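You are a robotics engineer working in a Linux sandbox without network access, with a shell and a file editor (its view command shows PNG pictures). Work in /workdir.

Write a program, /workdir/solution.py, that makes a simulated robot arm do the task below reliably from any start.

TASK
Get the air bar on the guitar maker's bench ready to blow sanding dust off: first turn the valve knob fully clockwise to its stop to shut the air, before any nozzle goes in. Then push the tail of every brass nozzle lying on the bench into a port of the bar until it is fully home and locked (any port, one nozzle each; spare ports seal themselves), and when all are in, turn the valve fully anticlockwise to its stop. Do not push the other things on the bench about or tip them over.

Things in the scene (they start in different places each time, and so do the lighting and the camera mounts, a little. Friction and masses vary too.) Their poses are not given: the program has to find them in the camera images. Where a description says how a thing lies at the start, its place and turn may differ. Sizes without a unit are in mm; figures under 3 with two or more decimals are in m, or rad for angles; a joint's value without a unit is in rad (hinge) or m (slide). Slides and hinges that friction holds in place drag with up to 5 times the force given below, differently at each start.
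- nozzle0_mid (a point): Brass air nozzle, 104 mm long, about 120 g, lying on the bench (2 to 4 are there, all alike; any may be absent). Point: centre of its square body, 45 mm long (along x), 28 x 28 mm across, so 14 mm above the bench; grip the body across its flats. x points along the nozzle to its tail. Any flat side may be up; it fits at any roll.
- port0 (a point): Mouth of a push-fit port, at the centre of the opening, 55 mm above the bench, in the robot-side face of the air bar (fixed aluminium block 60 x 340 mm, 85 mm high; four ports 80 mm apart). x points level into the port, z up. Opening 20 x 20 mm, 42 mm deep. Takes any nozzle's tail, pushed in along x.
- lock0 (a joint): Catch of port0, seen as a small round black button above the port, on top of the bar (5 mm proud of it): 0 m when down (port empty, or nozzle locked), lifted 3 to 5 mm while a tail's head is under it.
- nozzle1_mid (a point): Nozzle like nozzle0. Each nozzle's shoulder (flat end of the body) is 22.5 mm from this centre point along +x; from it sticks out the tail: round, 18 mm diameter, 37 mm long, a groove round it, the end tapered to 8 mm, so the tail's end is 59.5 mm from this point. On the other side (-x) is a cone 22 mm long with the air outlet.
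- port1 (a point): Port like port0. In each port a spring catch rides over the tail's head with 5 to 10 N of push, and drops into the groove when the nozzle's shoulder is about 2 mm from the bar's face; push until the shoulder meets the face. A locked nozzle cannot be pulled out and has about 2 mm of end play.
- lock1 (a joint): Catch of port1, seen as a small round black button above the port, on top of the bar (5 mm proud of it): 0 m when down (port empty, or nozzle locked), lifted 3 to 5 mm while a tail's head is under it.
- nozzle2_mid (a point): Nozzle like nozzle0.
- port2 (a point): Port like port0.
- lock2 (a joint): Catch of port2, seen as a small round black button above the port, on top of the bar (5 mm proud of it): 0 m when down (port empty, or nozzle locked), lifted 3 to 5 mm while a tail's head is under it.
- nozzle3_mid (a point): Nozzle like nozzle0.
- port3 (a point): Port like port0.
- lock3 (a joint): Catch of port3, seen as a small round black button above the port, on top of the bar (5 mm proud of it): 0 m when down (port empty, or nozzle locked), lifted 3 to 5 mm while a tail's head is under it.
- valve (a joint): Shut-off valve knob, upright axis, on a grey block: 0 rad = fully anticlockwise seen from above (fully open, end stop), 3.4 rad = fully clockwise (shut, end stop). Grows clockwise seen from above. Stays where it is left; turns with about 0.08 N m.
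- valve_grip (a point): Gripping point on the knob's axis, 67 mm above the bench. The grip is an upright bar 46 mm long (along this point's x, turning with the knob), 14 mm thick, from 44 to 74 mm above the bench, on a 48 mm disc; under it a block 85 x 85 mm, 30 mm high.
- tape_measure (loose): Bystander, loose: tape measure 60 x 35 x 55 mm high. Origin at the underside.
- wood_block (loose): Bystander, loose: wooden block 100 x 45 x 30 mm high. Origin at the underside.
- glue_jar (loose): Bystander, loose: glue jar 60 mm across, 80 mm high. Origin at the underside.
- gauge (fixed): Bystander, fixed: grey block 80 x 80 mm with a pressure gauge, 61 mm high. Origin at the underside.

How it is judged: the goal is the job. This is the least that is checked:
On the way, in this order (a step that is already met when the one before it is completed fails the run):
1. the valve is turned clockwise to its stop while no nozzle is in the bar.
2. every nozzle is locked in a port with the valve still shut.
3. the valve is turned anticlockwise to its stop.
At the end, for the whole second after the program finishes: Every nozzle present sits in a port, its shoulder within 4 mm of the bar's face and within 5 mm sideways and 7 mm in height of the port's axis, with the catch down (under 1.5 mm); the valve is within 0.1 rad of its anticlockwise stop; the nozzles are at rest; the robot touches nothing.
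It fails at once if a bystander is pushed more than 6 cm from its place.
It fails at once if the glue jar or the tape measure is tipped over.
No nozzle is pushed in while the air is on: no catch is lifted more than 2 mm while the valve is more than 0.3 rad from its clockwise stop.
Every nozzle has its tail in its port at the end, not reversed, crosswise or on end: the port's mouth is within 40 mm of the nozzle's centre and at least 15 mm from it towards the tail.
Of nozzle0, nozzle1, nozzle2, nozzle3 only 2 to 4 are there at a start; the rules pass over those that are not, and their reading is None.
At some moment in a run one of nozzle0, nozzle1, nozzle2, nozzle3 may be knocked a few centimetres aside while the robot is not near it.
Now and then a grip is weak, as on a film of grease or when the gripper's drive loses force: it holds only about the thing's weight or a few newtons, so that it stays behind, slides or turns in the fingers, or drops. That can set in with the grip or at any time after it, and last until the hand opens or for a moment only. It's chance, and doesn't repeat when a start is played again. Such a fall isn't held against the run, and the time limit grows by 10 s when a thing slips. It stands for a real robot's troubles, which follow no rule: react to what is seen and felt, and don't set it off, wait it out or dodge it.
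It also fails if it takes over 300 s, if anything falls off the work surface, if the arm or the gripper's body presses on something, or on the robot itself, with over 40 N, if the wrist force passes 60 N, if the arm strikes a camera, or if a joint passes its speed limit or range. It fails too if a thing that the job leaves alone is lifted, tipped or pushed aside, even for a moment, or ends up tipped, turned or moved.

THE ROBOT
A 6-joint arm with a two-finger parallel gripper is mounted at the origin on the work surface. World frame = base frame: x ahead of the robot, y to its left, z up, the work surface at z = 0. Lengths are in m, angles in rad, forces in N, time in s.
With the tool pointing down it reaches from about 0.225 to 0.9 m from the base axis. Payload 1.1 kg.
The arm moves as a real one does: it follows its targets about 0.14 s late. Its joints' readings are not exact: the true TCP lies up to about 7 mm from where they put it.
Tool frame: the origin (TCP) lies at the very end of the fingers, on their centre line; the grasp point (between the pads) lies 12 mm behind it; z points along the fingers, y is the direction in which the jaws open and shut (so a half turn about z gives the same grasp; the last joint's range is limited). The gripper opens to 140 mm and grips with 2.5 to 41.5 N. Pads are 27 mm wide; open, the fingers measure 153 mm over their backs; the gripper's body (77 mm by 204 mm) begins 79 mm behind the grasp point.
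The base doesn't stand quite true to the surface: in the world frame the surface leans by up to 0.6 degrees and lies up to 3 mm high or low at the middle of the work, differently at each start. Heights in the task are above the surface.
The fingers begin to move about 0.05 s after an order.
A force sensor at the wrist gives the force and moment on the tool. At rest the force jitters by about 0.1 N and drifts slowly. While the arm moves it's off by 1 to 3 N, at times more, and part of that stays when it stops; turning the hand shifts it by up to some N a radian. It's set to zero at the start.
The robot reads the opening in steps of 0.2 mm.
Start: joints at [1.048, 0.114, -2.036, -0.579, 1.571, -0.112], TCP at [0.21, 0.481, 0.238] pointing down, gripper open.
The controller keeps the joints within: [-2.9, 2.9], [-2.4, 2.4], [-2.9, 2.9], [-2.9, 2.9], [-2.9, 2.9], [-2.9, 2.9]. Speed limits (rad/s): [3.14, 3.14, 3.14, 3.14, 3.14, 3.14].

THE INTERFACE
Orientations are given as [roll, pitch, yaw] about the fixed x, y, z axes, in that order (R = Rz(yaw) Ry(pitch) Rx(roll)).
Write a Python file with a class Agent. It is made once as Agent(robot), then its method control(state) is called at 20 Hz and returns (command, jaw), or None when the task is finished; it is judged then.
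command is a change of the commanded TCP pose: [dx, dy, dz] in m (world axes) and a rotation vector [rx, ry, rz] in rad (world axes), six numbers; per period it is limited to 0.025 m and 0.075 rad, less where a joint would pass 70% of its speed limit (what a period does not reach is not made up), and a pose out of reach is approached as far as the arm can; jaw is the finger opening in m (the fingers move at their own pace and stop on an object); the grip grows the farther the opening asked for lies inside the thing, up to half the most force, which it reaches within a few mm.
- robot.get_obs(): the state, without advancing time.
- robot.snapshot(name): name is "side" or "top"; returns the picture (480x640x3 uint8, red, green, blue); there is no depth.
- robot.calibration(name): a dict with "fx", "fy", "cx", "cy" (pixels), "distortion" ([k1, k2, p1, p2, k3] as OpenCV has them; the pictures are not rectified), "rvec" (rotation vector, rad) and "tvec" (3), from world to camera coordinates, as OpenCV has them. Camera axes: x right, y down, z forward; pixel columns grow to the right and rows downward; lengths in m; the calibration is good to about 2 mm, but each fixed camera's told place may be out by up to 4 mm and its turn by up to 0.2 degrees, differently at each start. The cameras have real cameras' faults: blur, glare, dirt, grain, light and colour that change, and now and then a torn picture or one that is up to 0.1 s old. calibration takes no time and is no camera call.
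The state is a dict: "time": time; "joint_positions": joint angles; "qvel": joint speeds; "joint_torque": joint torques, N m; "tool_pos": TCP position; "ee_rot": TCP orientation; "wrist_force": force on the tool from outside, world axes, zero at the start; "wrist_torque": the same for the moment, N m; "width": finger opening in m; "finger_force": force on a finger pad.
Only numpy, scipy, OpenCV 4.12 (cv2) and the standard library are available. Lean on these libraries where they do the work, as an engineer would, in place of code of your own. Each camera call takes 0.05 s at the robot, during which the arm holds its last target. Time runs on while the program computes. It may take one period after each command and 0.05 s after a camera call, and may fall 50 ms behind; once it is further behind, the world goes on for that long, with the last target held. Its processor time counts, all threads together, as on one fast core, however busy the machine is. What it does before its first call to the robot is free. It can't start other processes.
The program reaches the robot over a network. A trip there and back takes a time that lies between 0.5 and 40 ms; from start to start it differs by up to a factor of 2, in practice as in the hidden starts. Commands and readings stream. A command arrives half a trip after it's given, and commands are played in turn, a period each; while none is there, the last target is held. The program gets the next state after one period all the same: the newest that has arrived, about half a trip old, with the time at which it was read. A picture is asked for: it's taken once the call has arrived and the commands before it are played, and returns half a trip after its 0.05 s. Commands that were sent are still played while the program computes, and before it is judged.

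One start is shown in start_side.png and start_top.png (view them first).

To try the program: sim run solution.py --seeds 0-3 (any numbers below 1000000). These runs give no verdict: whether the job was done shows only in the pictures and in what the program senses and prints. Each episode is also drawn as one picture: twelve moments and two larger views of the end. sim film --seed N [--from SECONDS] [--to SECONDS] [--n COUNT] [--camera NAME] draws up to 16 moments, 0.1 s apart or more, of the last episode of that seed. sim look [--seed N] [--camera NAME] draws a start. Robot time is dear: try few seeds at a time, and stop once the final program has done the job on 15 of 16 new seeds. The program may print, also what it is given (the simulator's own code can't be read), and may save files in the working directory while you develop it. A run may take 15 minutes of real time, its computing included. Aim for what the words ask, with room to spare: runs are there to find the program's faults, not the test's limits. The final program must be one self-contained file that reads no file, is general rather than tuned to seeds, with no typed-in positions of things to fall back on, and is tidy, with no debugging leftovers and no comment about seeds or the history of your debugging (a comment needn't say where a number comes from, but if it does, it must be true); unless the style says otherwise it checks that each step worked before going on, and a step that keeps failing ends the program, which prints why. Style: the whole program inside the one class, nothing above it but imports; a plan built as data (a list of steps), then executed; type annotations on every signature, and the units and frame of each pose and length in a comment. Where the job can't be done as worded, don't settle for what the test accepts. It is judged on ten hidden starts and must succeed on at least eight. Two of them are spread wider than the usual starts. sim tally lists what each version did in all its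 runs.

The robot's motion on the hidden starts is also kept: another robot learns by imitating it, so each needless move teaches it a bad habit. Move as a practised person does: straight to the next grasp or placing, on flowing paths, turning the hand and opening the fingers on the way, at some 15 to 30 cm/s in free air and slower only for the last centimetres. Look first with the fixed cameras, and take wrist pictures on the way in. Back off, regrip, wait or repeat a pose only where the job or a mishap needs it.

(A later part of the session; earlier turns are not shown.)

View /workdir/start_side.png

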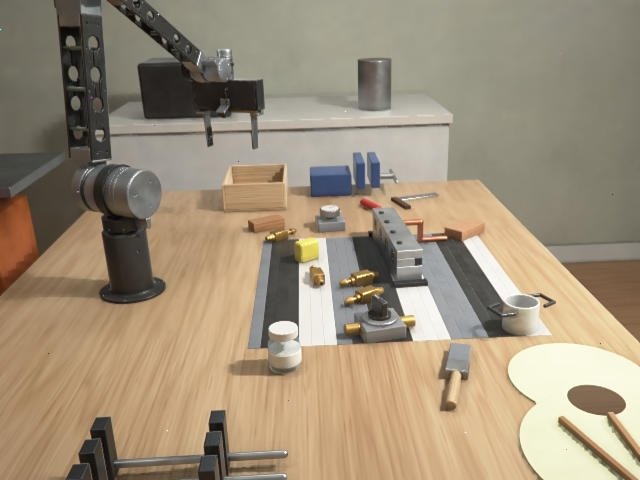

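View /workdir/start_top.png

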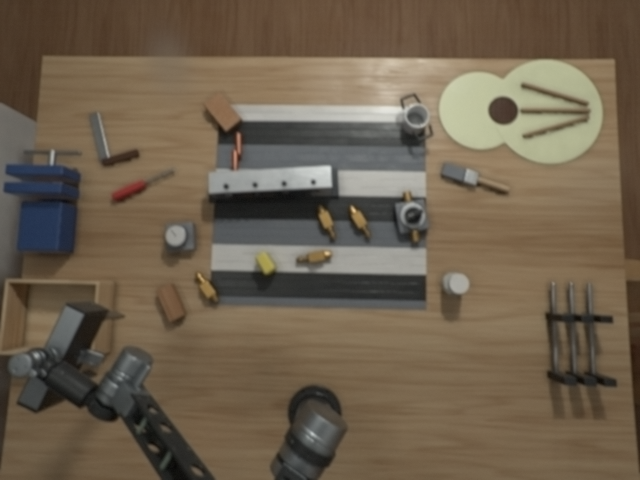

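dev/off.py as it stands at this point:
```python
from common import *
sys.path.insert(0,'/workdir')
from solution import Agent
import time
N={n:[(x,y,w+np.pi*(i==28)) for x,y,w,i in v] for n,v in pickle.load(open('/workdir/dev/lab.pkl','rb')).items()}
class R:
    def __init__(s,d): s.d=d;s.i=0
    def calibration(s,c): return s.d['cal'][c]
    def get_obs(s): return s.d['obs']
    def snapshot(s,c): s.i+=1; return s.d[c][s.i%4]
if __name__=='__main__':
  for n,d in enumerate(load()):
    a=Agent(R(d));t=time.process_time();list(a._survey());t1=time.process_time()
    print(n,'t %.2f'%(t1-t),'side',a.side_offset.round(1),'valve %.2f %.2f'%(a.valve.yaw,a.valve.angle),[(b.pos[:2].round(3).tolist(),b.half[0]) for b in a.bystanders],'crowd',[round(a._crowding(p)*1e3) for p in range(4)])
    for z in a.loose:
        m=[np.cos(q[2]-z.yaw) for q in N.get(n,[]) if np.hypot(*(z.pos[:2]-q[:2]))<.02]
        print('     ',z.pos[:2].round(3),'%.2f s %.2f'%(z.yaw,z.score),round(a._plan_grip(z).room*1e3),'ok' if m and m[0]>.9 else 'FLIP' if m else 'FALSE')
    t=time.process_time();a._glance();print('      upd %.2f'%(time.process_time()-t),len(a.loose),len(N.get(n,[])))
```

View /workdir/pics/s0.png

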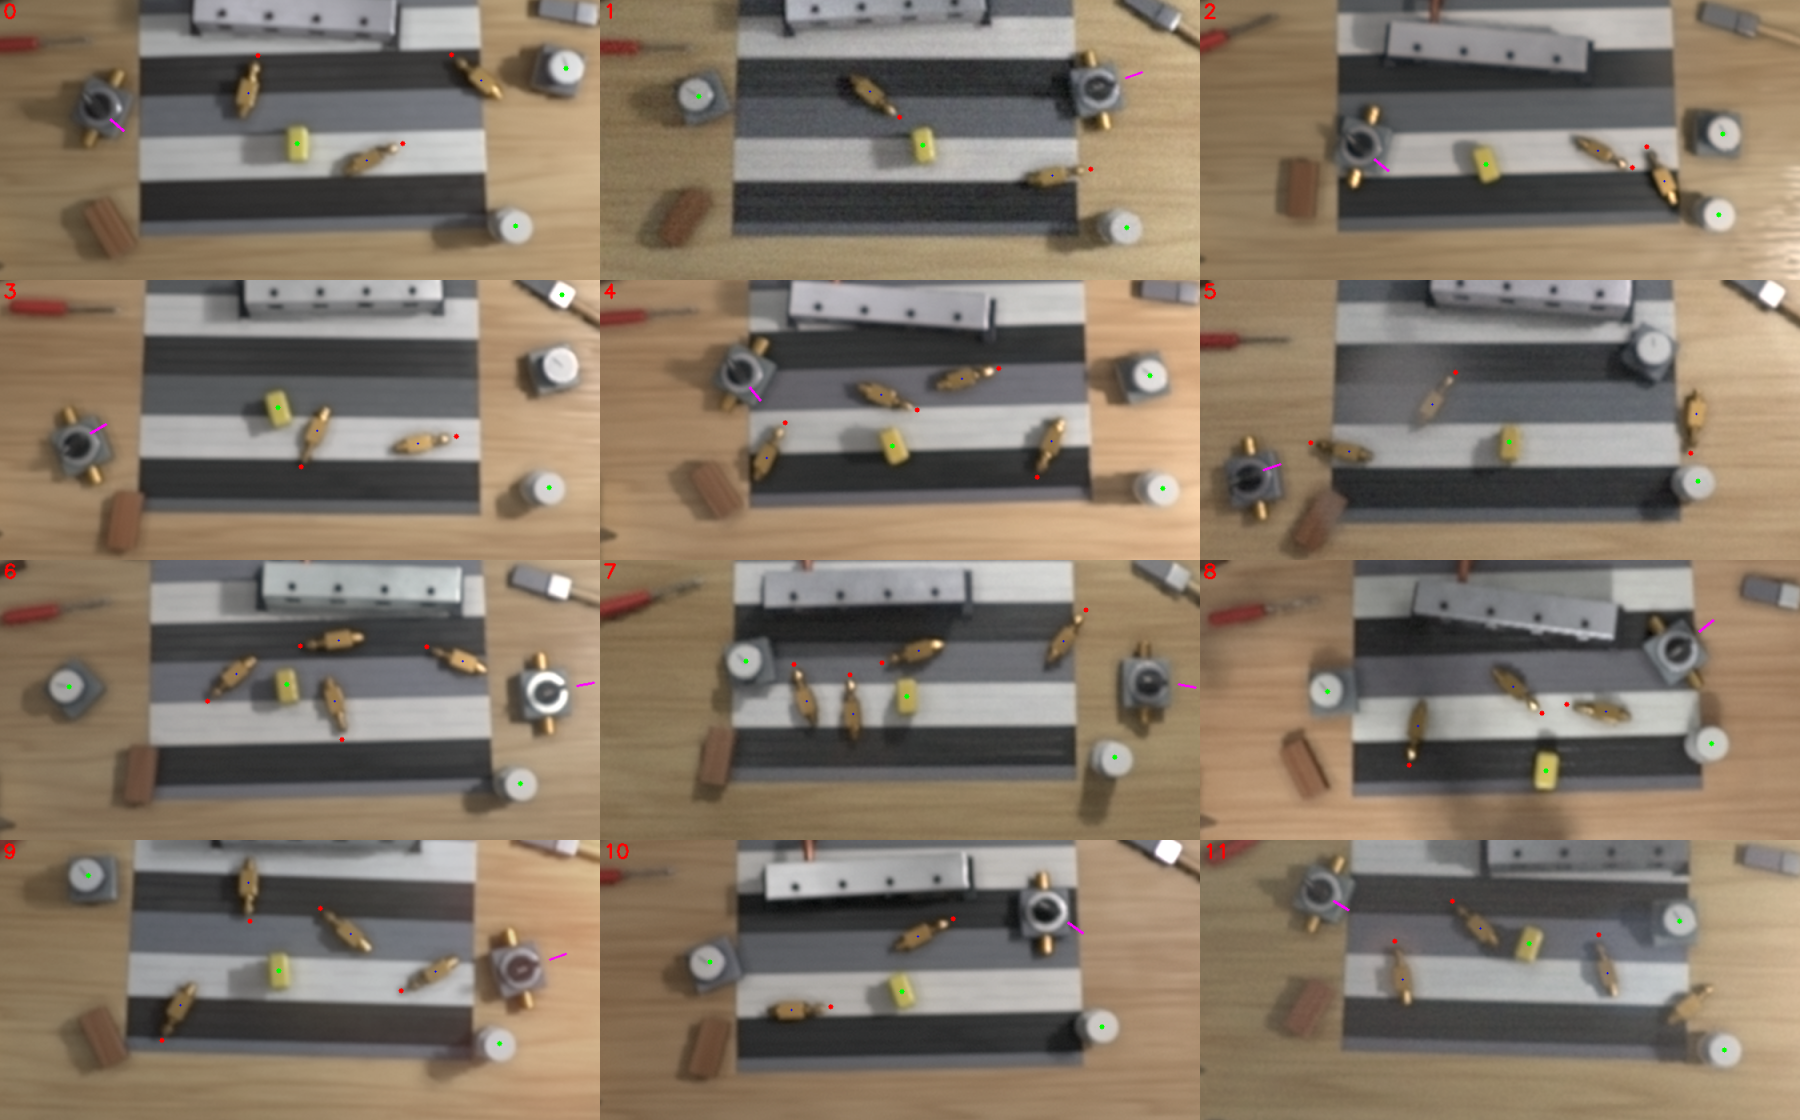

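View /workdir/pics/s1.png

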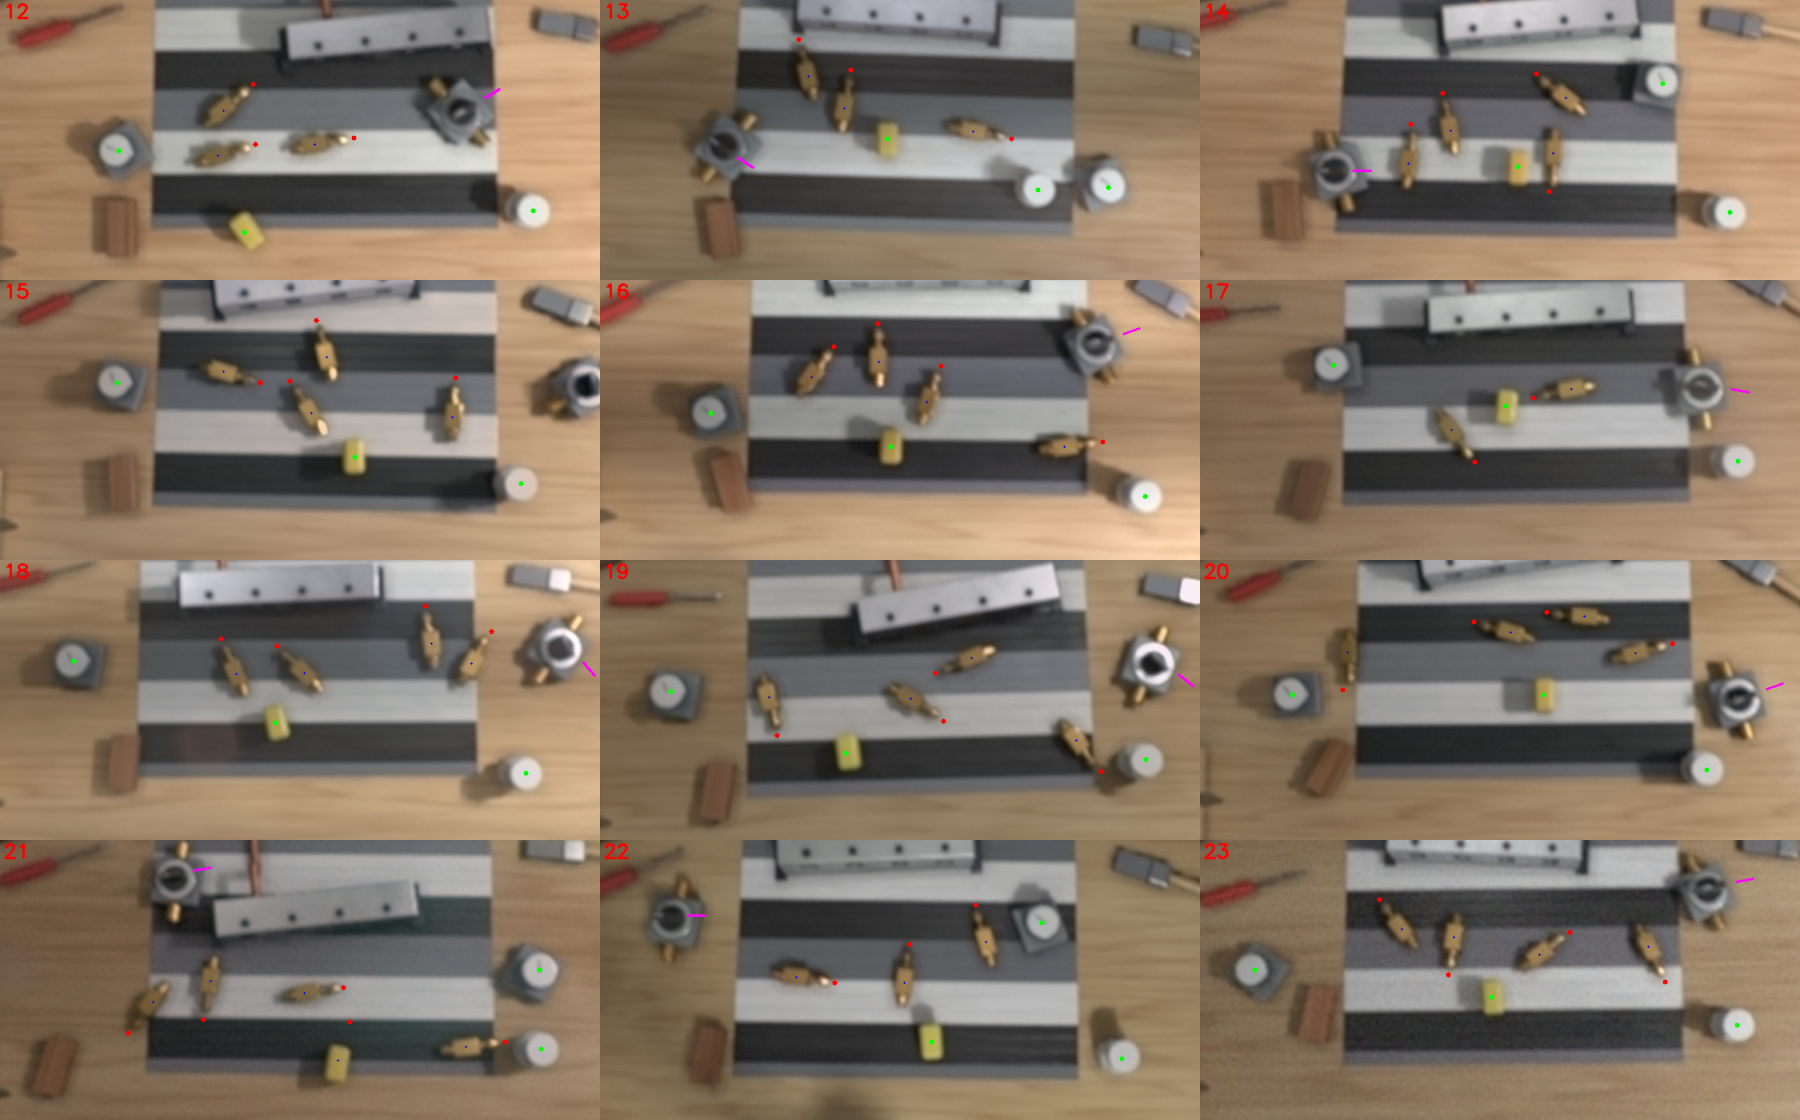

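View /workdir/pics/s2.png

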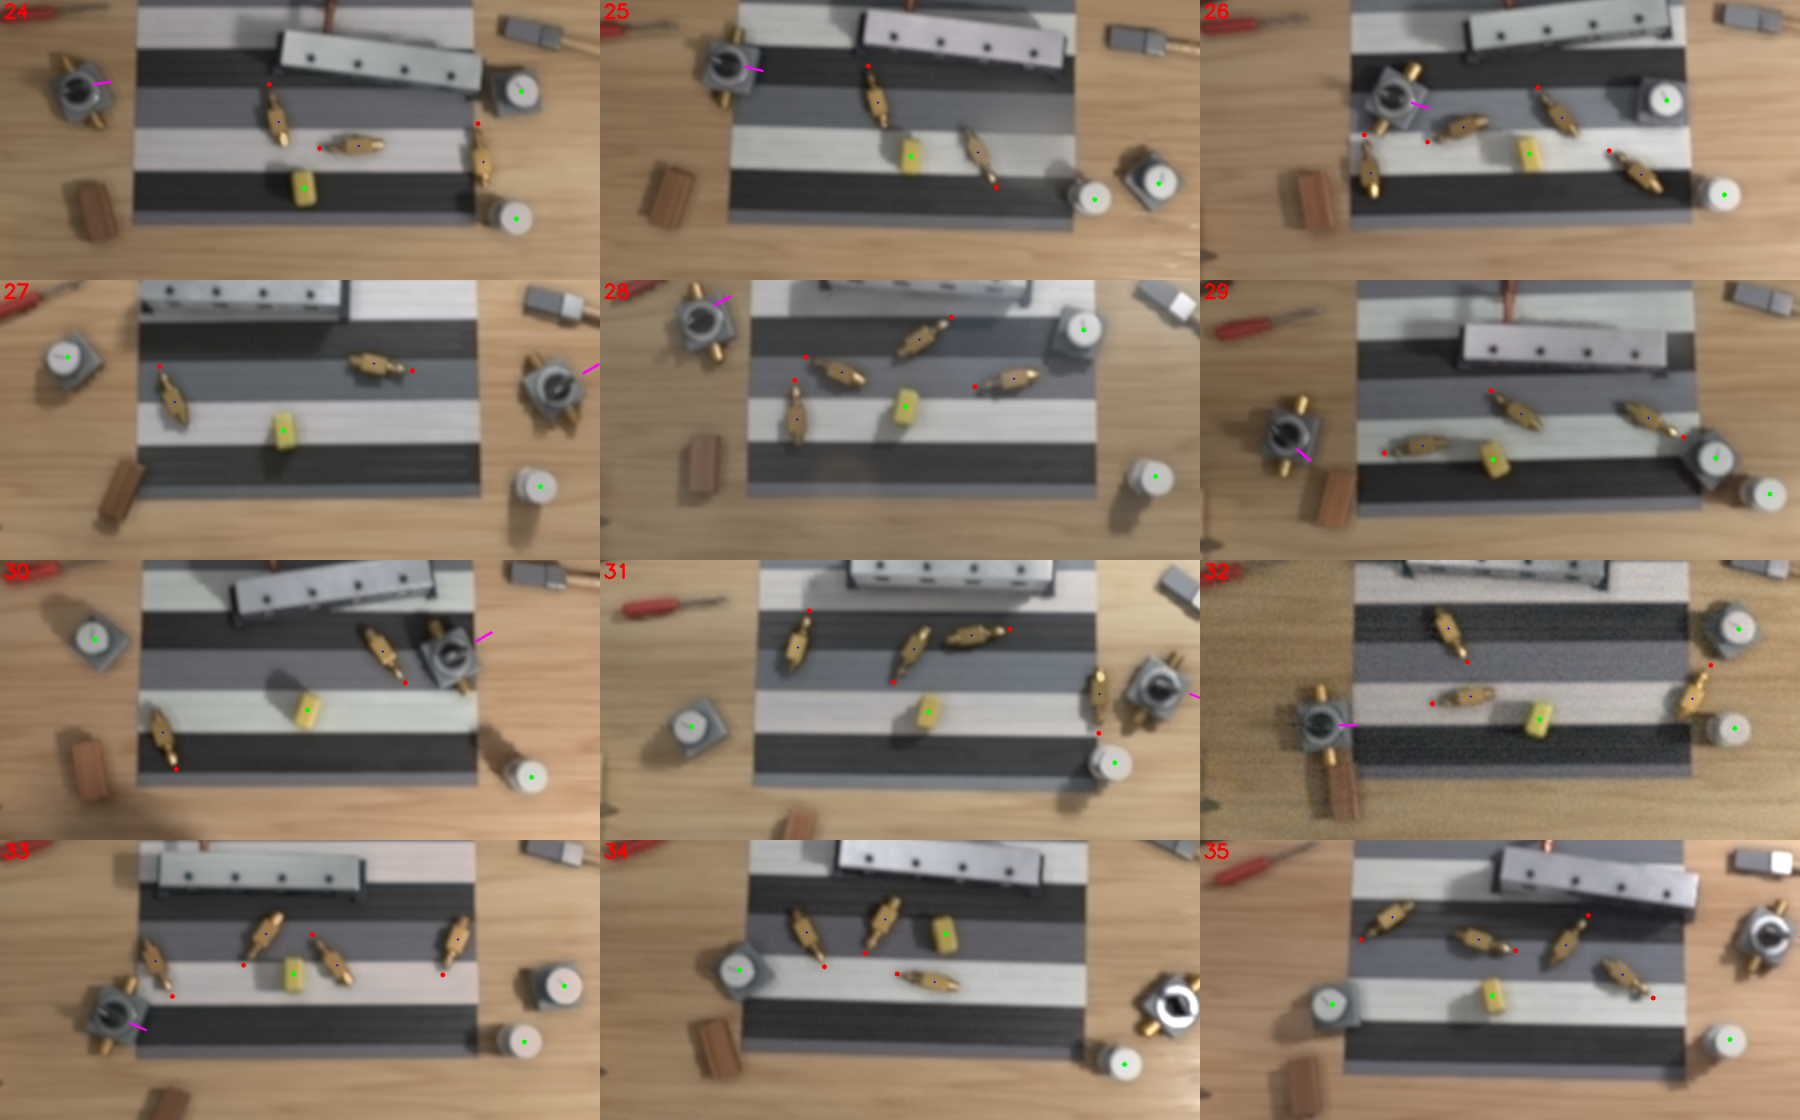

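```bash
cd /workdir/dev && cat > d1.py <<'E'
from off import *
D=load()
for n in (47,57):
    a=Agent(R(D[n]));list(a._survey());top=a._picture('top',3);side=a._picture('side')
    print(n,'tape',a.tape)
    for s,p,y in a._yellow_patches(top):
        r,g,b=cv2.getRectSubPix(top,(3,3),tuple(a._project('top',p))).mean((0,1))
        pos=a._displace(p,np.zeros(2),.04)*[1,1,0]
        print('  %.2f'%s,p.round(3),'hue %.2f'%((g-b)/(r-b+10)),'tape %.2f'%a._match('top',top,'tape',pos,np.arange(-1,13)*np.pi/12,5)[0],'noz %.2f'%a._fit_nozzle(top,side,p,y).score)
    if n==47:
        y=a._plan_view(a._yellowness(cv2.GaussianBlur(top,(0,0),.8)),.014)
        w=cv2.resize(a.wood,y.shape[::-1])
        cv2.imwrite('../pics/a.png',cv2.resize(np.vstack([y,w])*500,None,fx=2,fy=2))
for n,d in enumerate(D):
    a=Agent(R(d));top=a._picture('top',3)
    radius = np.hypot(*np.mgrid[-12:13, -12:13]) * a.CELL
    disc = cv2.GaussianBlur(np.float32(radius < 0.026), (0, 0), 1.0)
    l=np.pad(cv2.matchTemplate(a._plan_view(top[...,2].copy(),.07),disc,cv2.TM_CCOEFF_NORMED),12)
    m=a._maxima(l,4,15)
    if m[1][0]<.84 or m[2][0]>.72: print(n,[(round(s,2),a._cell_pos(c)[:2].round(2).tolist()) for s,c in m])
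E
python3 d1.py
```

View /workdir/pics/a.png

```text
47 tape namespace(pos=array([ 0.48174941, -0.02403645,  0.        ]), yaw=-0.2617993877991494, half=(0.03, 0.0175))
  0.35 [ 0.488 -0.022  0.014] hue 0.70 tape 0.71 noz 0.60
  0.25 [0.511 0.068 0.014] hue 0.50 tape 0.62 noz 0.74
  0.24 [0.41  0.2   0.014] hue 0.48 tape 0.54 noz 0.69
  0.18 [ 0.434 -0.166  0.014] hue 0.46 tape 0.55 noz 0.66
57 tape namespace(pos=array([ 0.86825959, -0.52757095,  0.        ]), yaw=1.1112477070520077, half=(0.03, 0.0175))
  0.39 [ 0.314 -0.028  0.014] hue 0.70 tape 0.77 noz 0.62
  0.32 [0.458 0.194 0.014] hue 0.53 tape 0.52 noz 0.71
  0.29 [ 0.338 -0.256  0.014] hue 0.52 tape 0.61 noz 0.74
  0.28 [0.434 0.02  0.014] hue 0.52 tape 0.57 noz 0.71
  0.23 [0.572 0.266 0.014] hue 0.49 tape 0.43 noz 0.33
  0.22 [0.416 0.296 0.014] hue 0.52 tape 0.54 noz 0.65
  0.20 [ 0.344 -0.298  0.014] hue 0.49 tape 0.45 noz 0.49
  0.18 [ 0.866 -0.532  0.014] hue 0.87 tape 0.80 noz 0.63
  0.13 [0.428 0.062 0.014] hue 0.42 tape 0.46 noz 0.60
  0.12 [ 0.44  -0.022  0.014] hue 0.48 tape 0.38 noz 0.53
  0.12 [0.668 0.122 0.014] hue 0.24 tape 0.42 noz 0.51
0 [(0.96, [0.36, -0.37]), (0.94, [0.52, 0.38]), (0.76, [0.67, -0.49]), (0.69, [0.7, 0.18])]
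2 [(0.95, [0.62, 0.33]), (0.95, [0.31, -0.35]), (0.73, [0.83, -0.27]), (0.69, [0.83, -0.06])]
3 [(0.97, [0.51, 0.47]), (0.94, [0.33, -0.33]), (0.79, [0.83, -0.26]), (0.74, [0.19, 0.29])]
6 [(0.93, [0.53, -0.42]), (0.89, [0.35, -0.33]), (0.75, [0.63, -0.42]), (0.65, [0.69, -0.08])]
7 [(0.91, [0.38, -0.34]), (0.88, [0.45, -0.44]), (0.78, [0.64, -0.44]), (0.7, [0.68, 0.23])]
8 [(0.95, [0.33, -0.34]), (0.94, [0.52, 0.27]), (0.84, [0.65, 0.26]), (0.78, [0.83, -0.28])]
11 [(0.74, [0.29, -0.41]), (0.72, [0.83, -0.28]), (0.71, [0.44, -0.23]), (0.68, [0.4, -0.15])]
15 [(0.95, [0.38, -0.38]), (0.84, [0.43, -0.23]), (0.71, [0.72, 0.17]), (0.68, [0.22, -0.13])]
17 [(0.94, [0.61, 0.26]), (0.94, [0.35, -0.39]), (0.75, [0.65, -0.28]), (0.75, [0.41, 0.05])]
18 [(0.83, [0.4, -0.37]), (0.83, [0.29, -0.41]), (0.66, [0.72, 0.17]), (0.64, [0.76, 0.34])]
19 [(0.94, [0.33, -0.4]), (0.9, [0.55, -0.29]), (0.8, [0.62, -0.45]), (0.66, [0.64, 0.18])]
20 [(0.94, [0.34, -0.33]), (0.92, [0.52, -0.4]), (0.78, [0.62, -0.43]), (0.64, [0.51, 0.23])]
21 [(0.93, [0.32, -0.38]), (0.83, [0.41, -0.43]), (0.76, [0.62, -0.43]), (0.66, [0.7, 0.11])]
22 [(0.95, [0.46, 0.35]), (0.94, [0.32, -0.34]), (0.82, [0.68, -0.46]), (0.75, [0.68, -0.25])]
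23 [(0.94, [0.32, -0.32]), (0.84, [0.62, -0.27]), (0.79, [0.65, 0.27]), (0.77, [0.62, -0.49])]
24 [(0.95, [0.47, 0.34]), (0.92, [0.32, -0.39]), (0.77, [0.64, -0.42]), (0.76, [0.83, -0.27])]
26 [(0.95, [0.34, -0.37]), (0.94, [0.56, 0.42]), (0.8, [0.44, 0.02]), (0.8, [0.68, -0.46])]
27 [(0.96, [0.32, -0.37]), (0.94, [0.58, -0.38]), (0.74, [0.83, -0.28]), (0.71, [0.83, 0.27])]
29 [(0.93, [0.51, -0.31]), (0.92, [0.38, -0.38]), (0.72, [0.83, -0.27]), (0.68, [0.83, -0.11])]
30 [(0.96, [0.37, -0.41]), (0.89, [0.56, 0.23]), (0.74, [0.65, -0.27]), (0.7, [0.62, -0.43])]
31 [(0.94, [0.54, 0.32]), (0.91, [0.29, -0.37]), (0.75, [0.65, -0.43]), (0.67, [0.62, 0.27])]
32 [(0.95, [0.3, -0.37]), (0.94, [0.53, 0.28]), (0.79, [0.65, -0.48]), (0.77, [0.83, -0.27])]
33 [(0.93, [0.39, -0.4]), (0.92, [0.57, -0.4]), (0.75, [0.66, -0.44]), (0.74, [0.65, 0.28])]
34 [(0.92, [0.36, -0.33]), (0.88, [0.62, -0.32]), (0.76, [0.64, -0.44]), (0.68, [0.39, 0.5])]
35 [(0.96, [0.34, -0.42]), (0.93, [0.46, -0.43]), (0.72, [0.62, 0.28]), (0.69, [0.67, 0.22])]
36 [(0.95, [0.3, -0.34]), (0.93, [0.56, -0.44]), (0.73, [0.72, 0.26]), (0.7, [0.62, 0.27])]
37 [(0.93, [0.53, 0.36]), (0.93, [0.31, -0.38]), (0.73, [0.44, -0.27]), (0.71, [0.63, 0.26])]
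38 [(0.93, [0.3, -0.37]), (0.93, [0.44, -0.38]), (0.75, [0.47, 0.36]), (0.69, [0.44, -0.27])]
39 [(0.93, [0.34, -0.41]), (0.82, [0.68, -0.44]), (0.81, [0.56, -0.44]), (0.75, [0.7, -0.2])]
41 [(0.91, [0.36, -0.33]), (0.79, [0.69, -0.47]), (0.77, [0.59, -0.26]), (0.75, [0.7, -0.2])]
42 [(0.97, [0.49, 0.43]), (0.93, [0.31, -0.34]), (0.8, [0.65, -0.43]), (0.69, [0.66, -0.23])]
43 [(0.95, [0.5, 0.27]), (0.91, [0.33, -0.36]), (0.8, [0.44, 0.05]), (0.77, [0.44, 0.13])]
44 [(0.95, [0.47, 0.33]), (0.9, [0.37, -0.32]), (0.73, [0.62, -0.46]), (0.66, [0.83, -0.27])]
45 [(0.96, [0.59, 0.37]), (0.93, [0.32, -0.34]), (0.74, [0.83, -0.28]), (0.7, [0.68, -0.46])]
46 [(0.94, [0.36, -0.34]), (0.93, [0.48, 0.33]), (0.84, [0.67, -0.46]), (0.69, [0.64, -0.28])]
48 [(0.95, [0.43, 0.35]), (0.95, [0.32, -0.36]), (0.73, [0.72, -0.04]), (0.65, [0.33, -0.46])]
49 [(0.91, [0.38, -0.35]), (0.83, [0.37, -0.23]), (0.81, [0.83, -0.26]), (0.7, [0.83, 0.27])]
50 [(0.96, [0.34, -0.39]), (0.91, [0.56, -0.27]), (0.73, [0.83, -0.27]), (0.71, [0.44, 0.23])]
52 [(0.94, [0.43, 0.36]), (0.93, [0.29, -0.4]), (0.73, [0.51, 0.02]), (0.72, [0.44, 0.05])]
54 [(0.96, [0.3, -0.38]), (0.96, [0.5, 0.41]), (0.84, [0.65, 0.26]), (0.79, [0.64, -0.45])]
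55 [(0.95, [0.34, -0.38]), (0.94, [0.47, 0.43]), (0.89, [0.63, -0.47]), (0.76, [0.83, -0.26])]
57 [(0.97, [0.34, -0.38]), (0.92, [0.47, -0.38]), (0.78, [0.69, -0.44]), (0.75, [0.83, -0.28])]
58 [(0.93, [0.56, -0.23]), (0.92, [0.33, -0.37]), (0.72, [0.83, -0.19]), (0.7, [0.58, 0.48])]
61 [(0.96, [0.35, -0.33]), (0.93, [0.38, -0.44]), (0.73, [0.72, 0.07]), (0.7, [0.44, -0.27])]
64 [(0.93, [0.33, -0.4]), (0.86, [0.58, -0.28]), (0.77, [0.62, -0.45]), (0.76, [0.69, -0.16])]
65 [(0.94, [0.32, -0.41]), (0.93, [0.38, -0.32]), (0.76, [0.45, -0.26]), (0.74, [0.65, 0.15])]
68 [(0.96, [0.38, -0.37]), (0.91, [0.55, -0.38]), (0.81, [0.83, -0.27]), (0.71, [0.66, -0.45])]
69 [(0.95, [0.32, -0.38]), (0.84, [0.42, -0.45]), (0.74, [0.83, -0.27]), (0.71, [0.65, -0.47])]
71 [(0.94, [0.42, 0.32]), (0.9, [0.37, -0.37]), (0.78, [0.69, -0.47]), (0.68, [0.63, -0.29])]
[ WARN:0@2.307] global loadsave.cpp:1063 imwrite_ Unsupported depth image for selected encoder is fallbacked to CV_8U.
```

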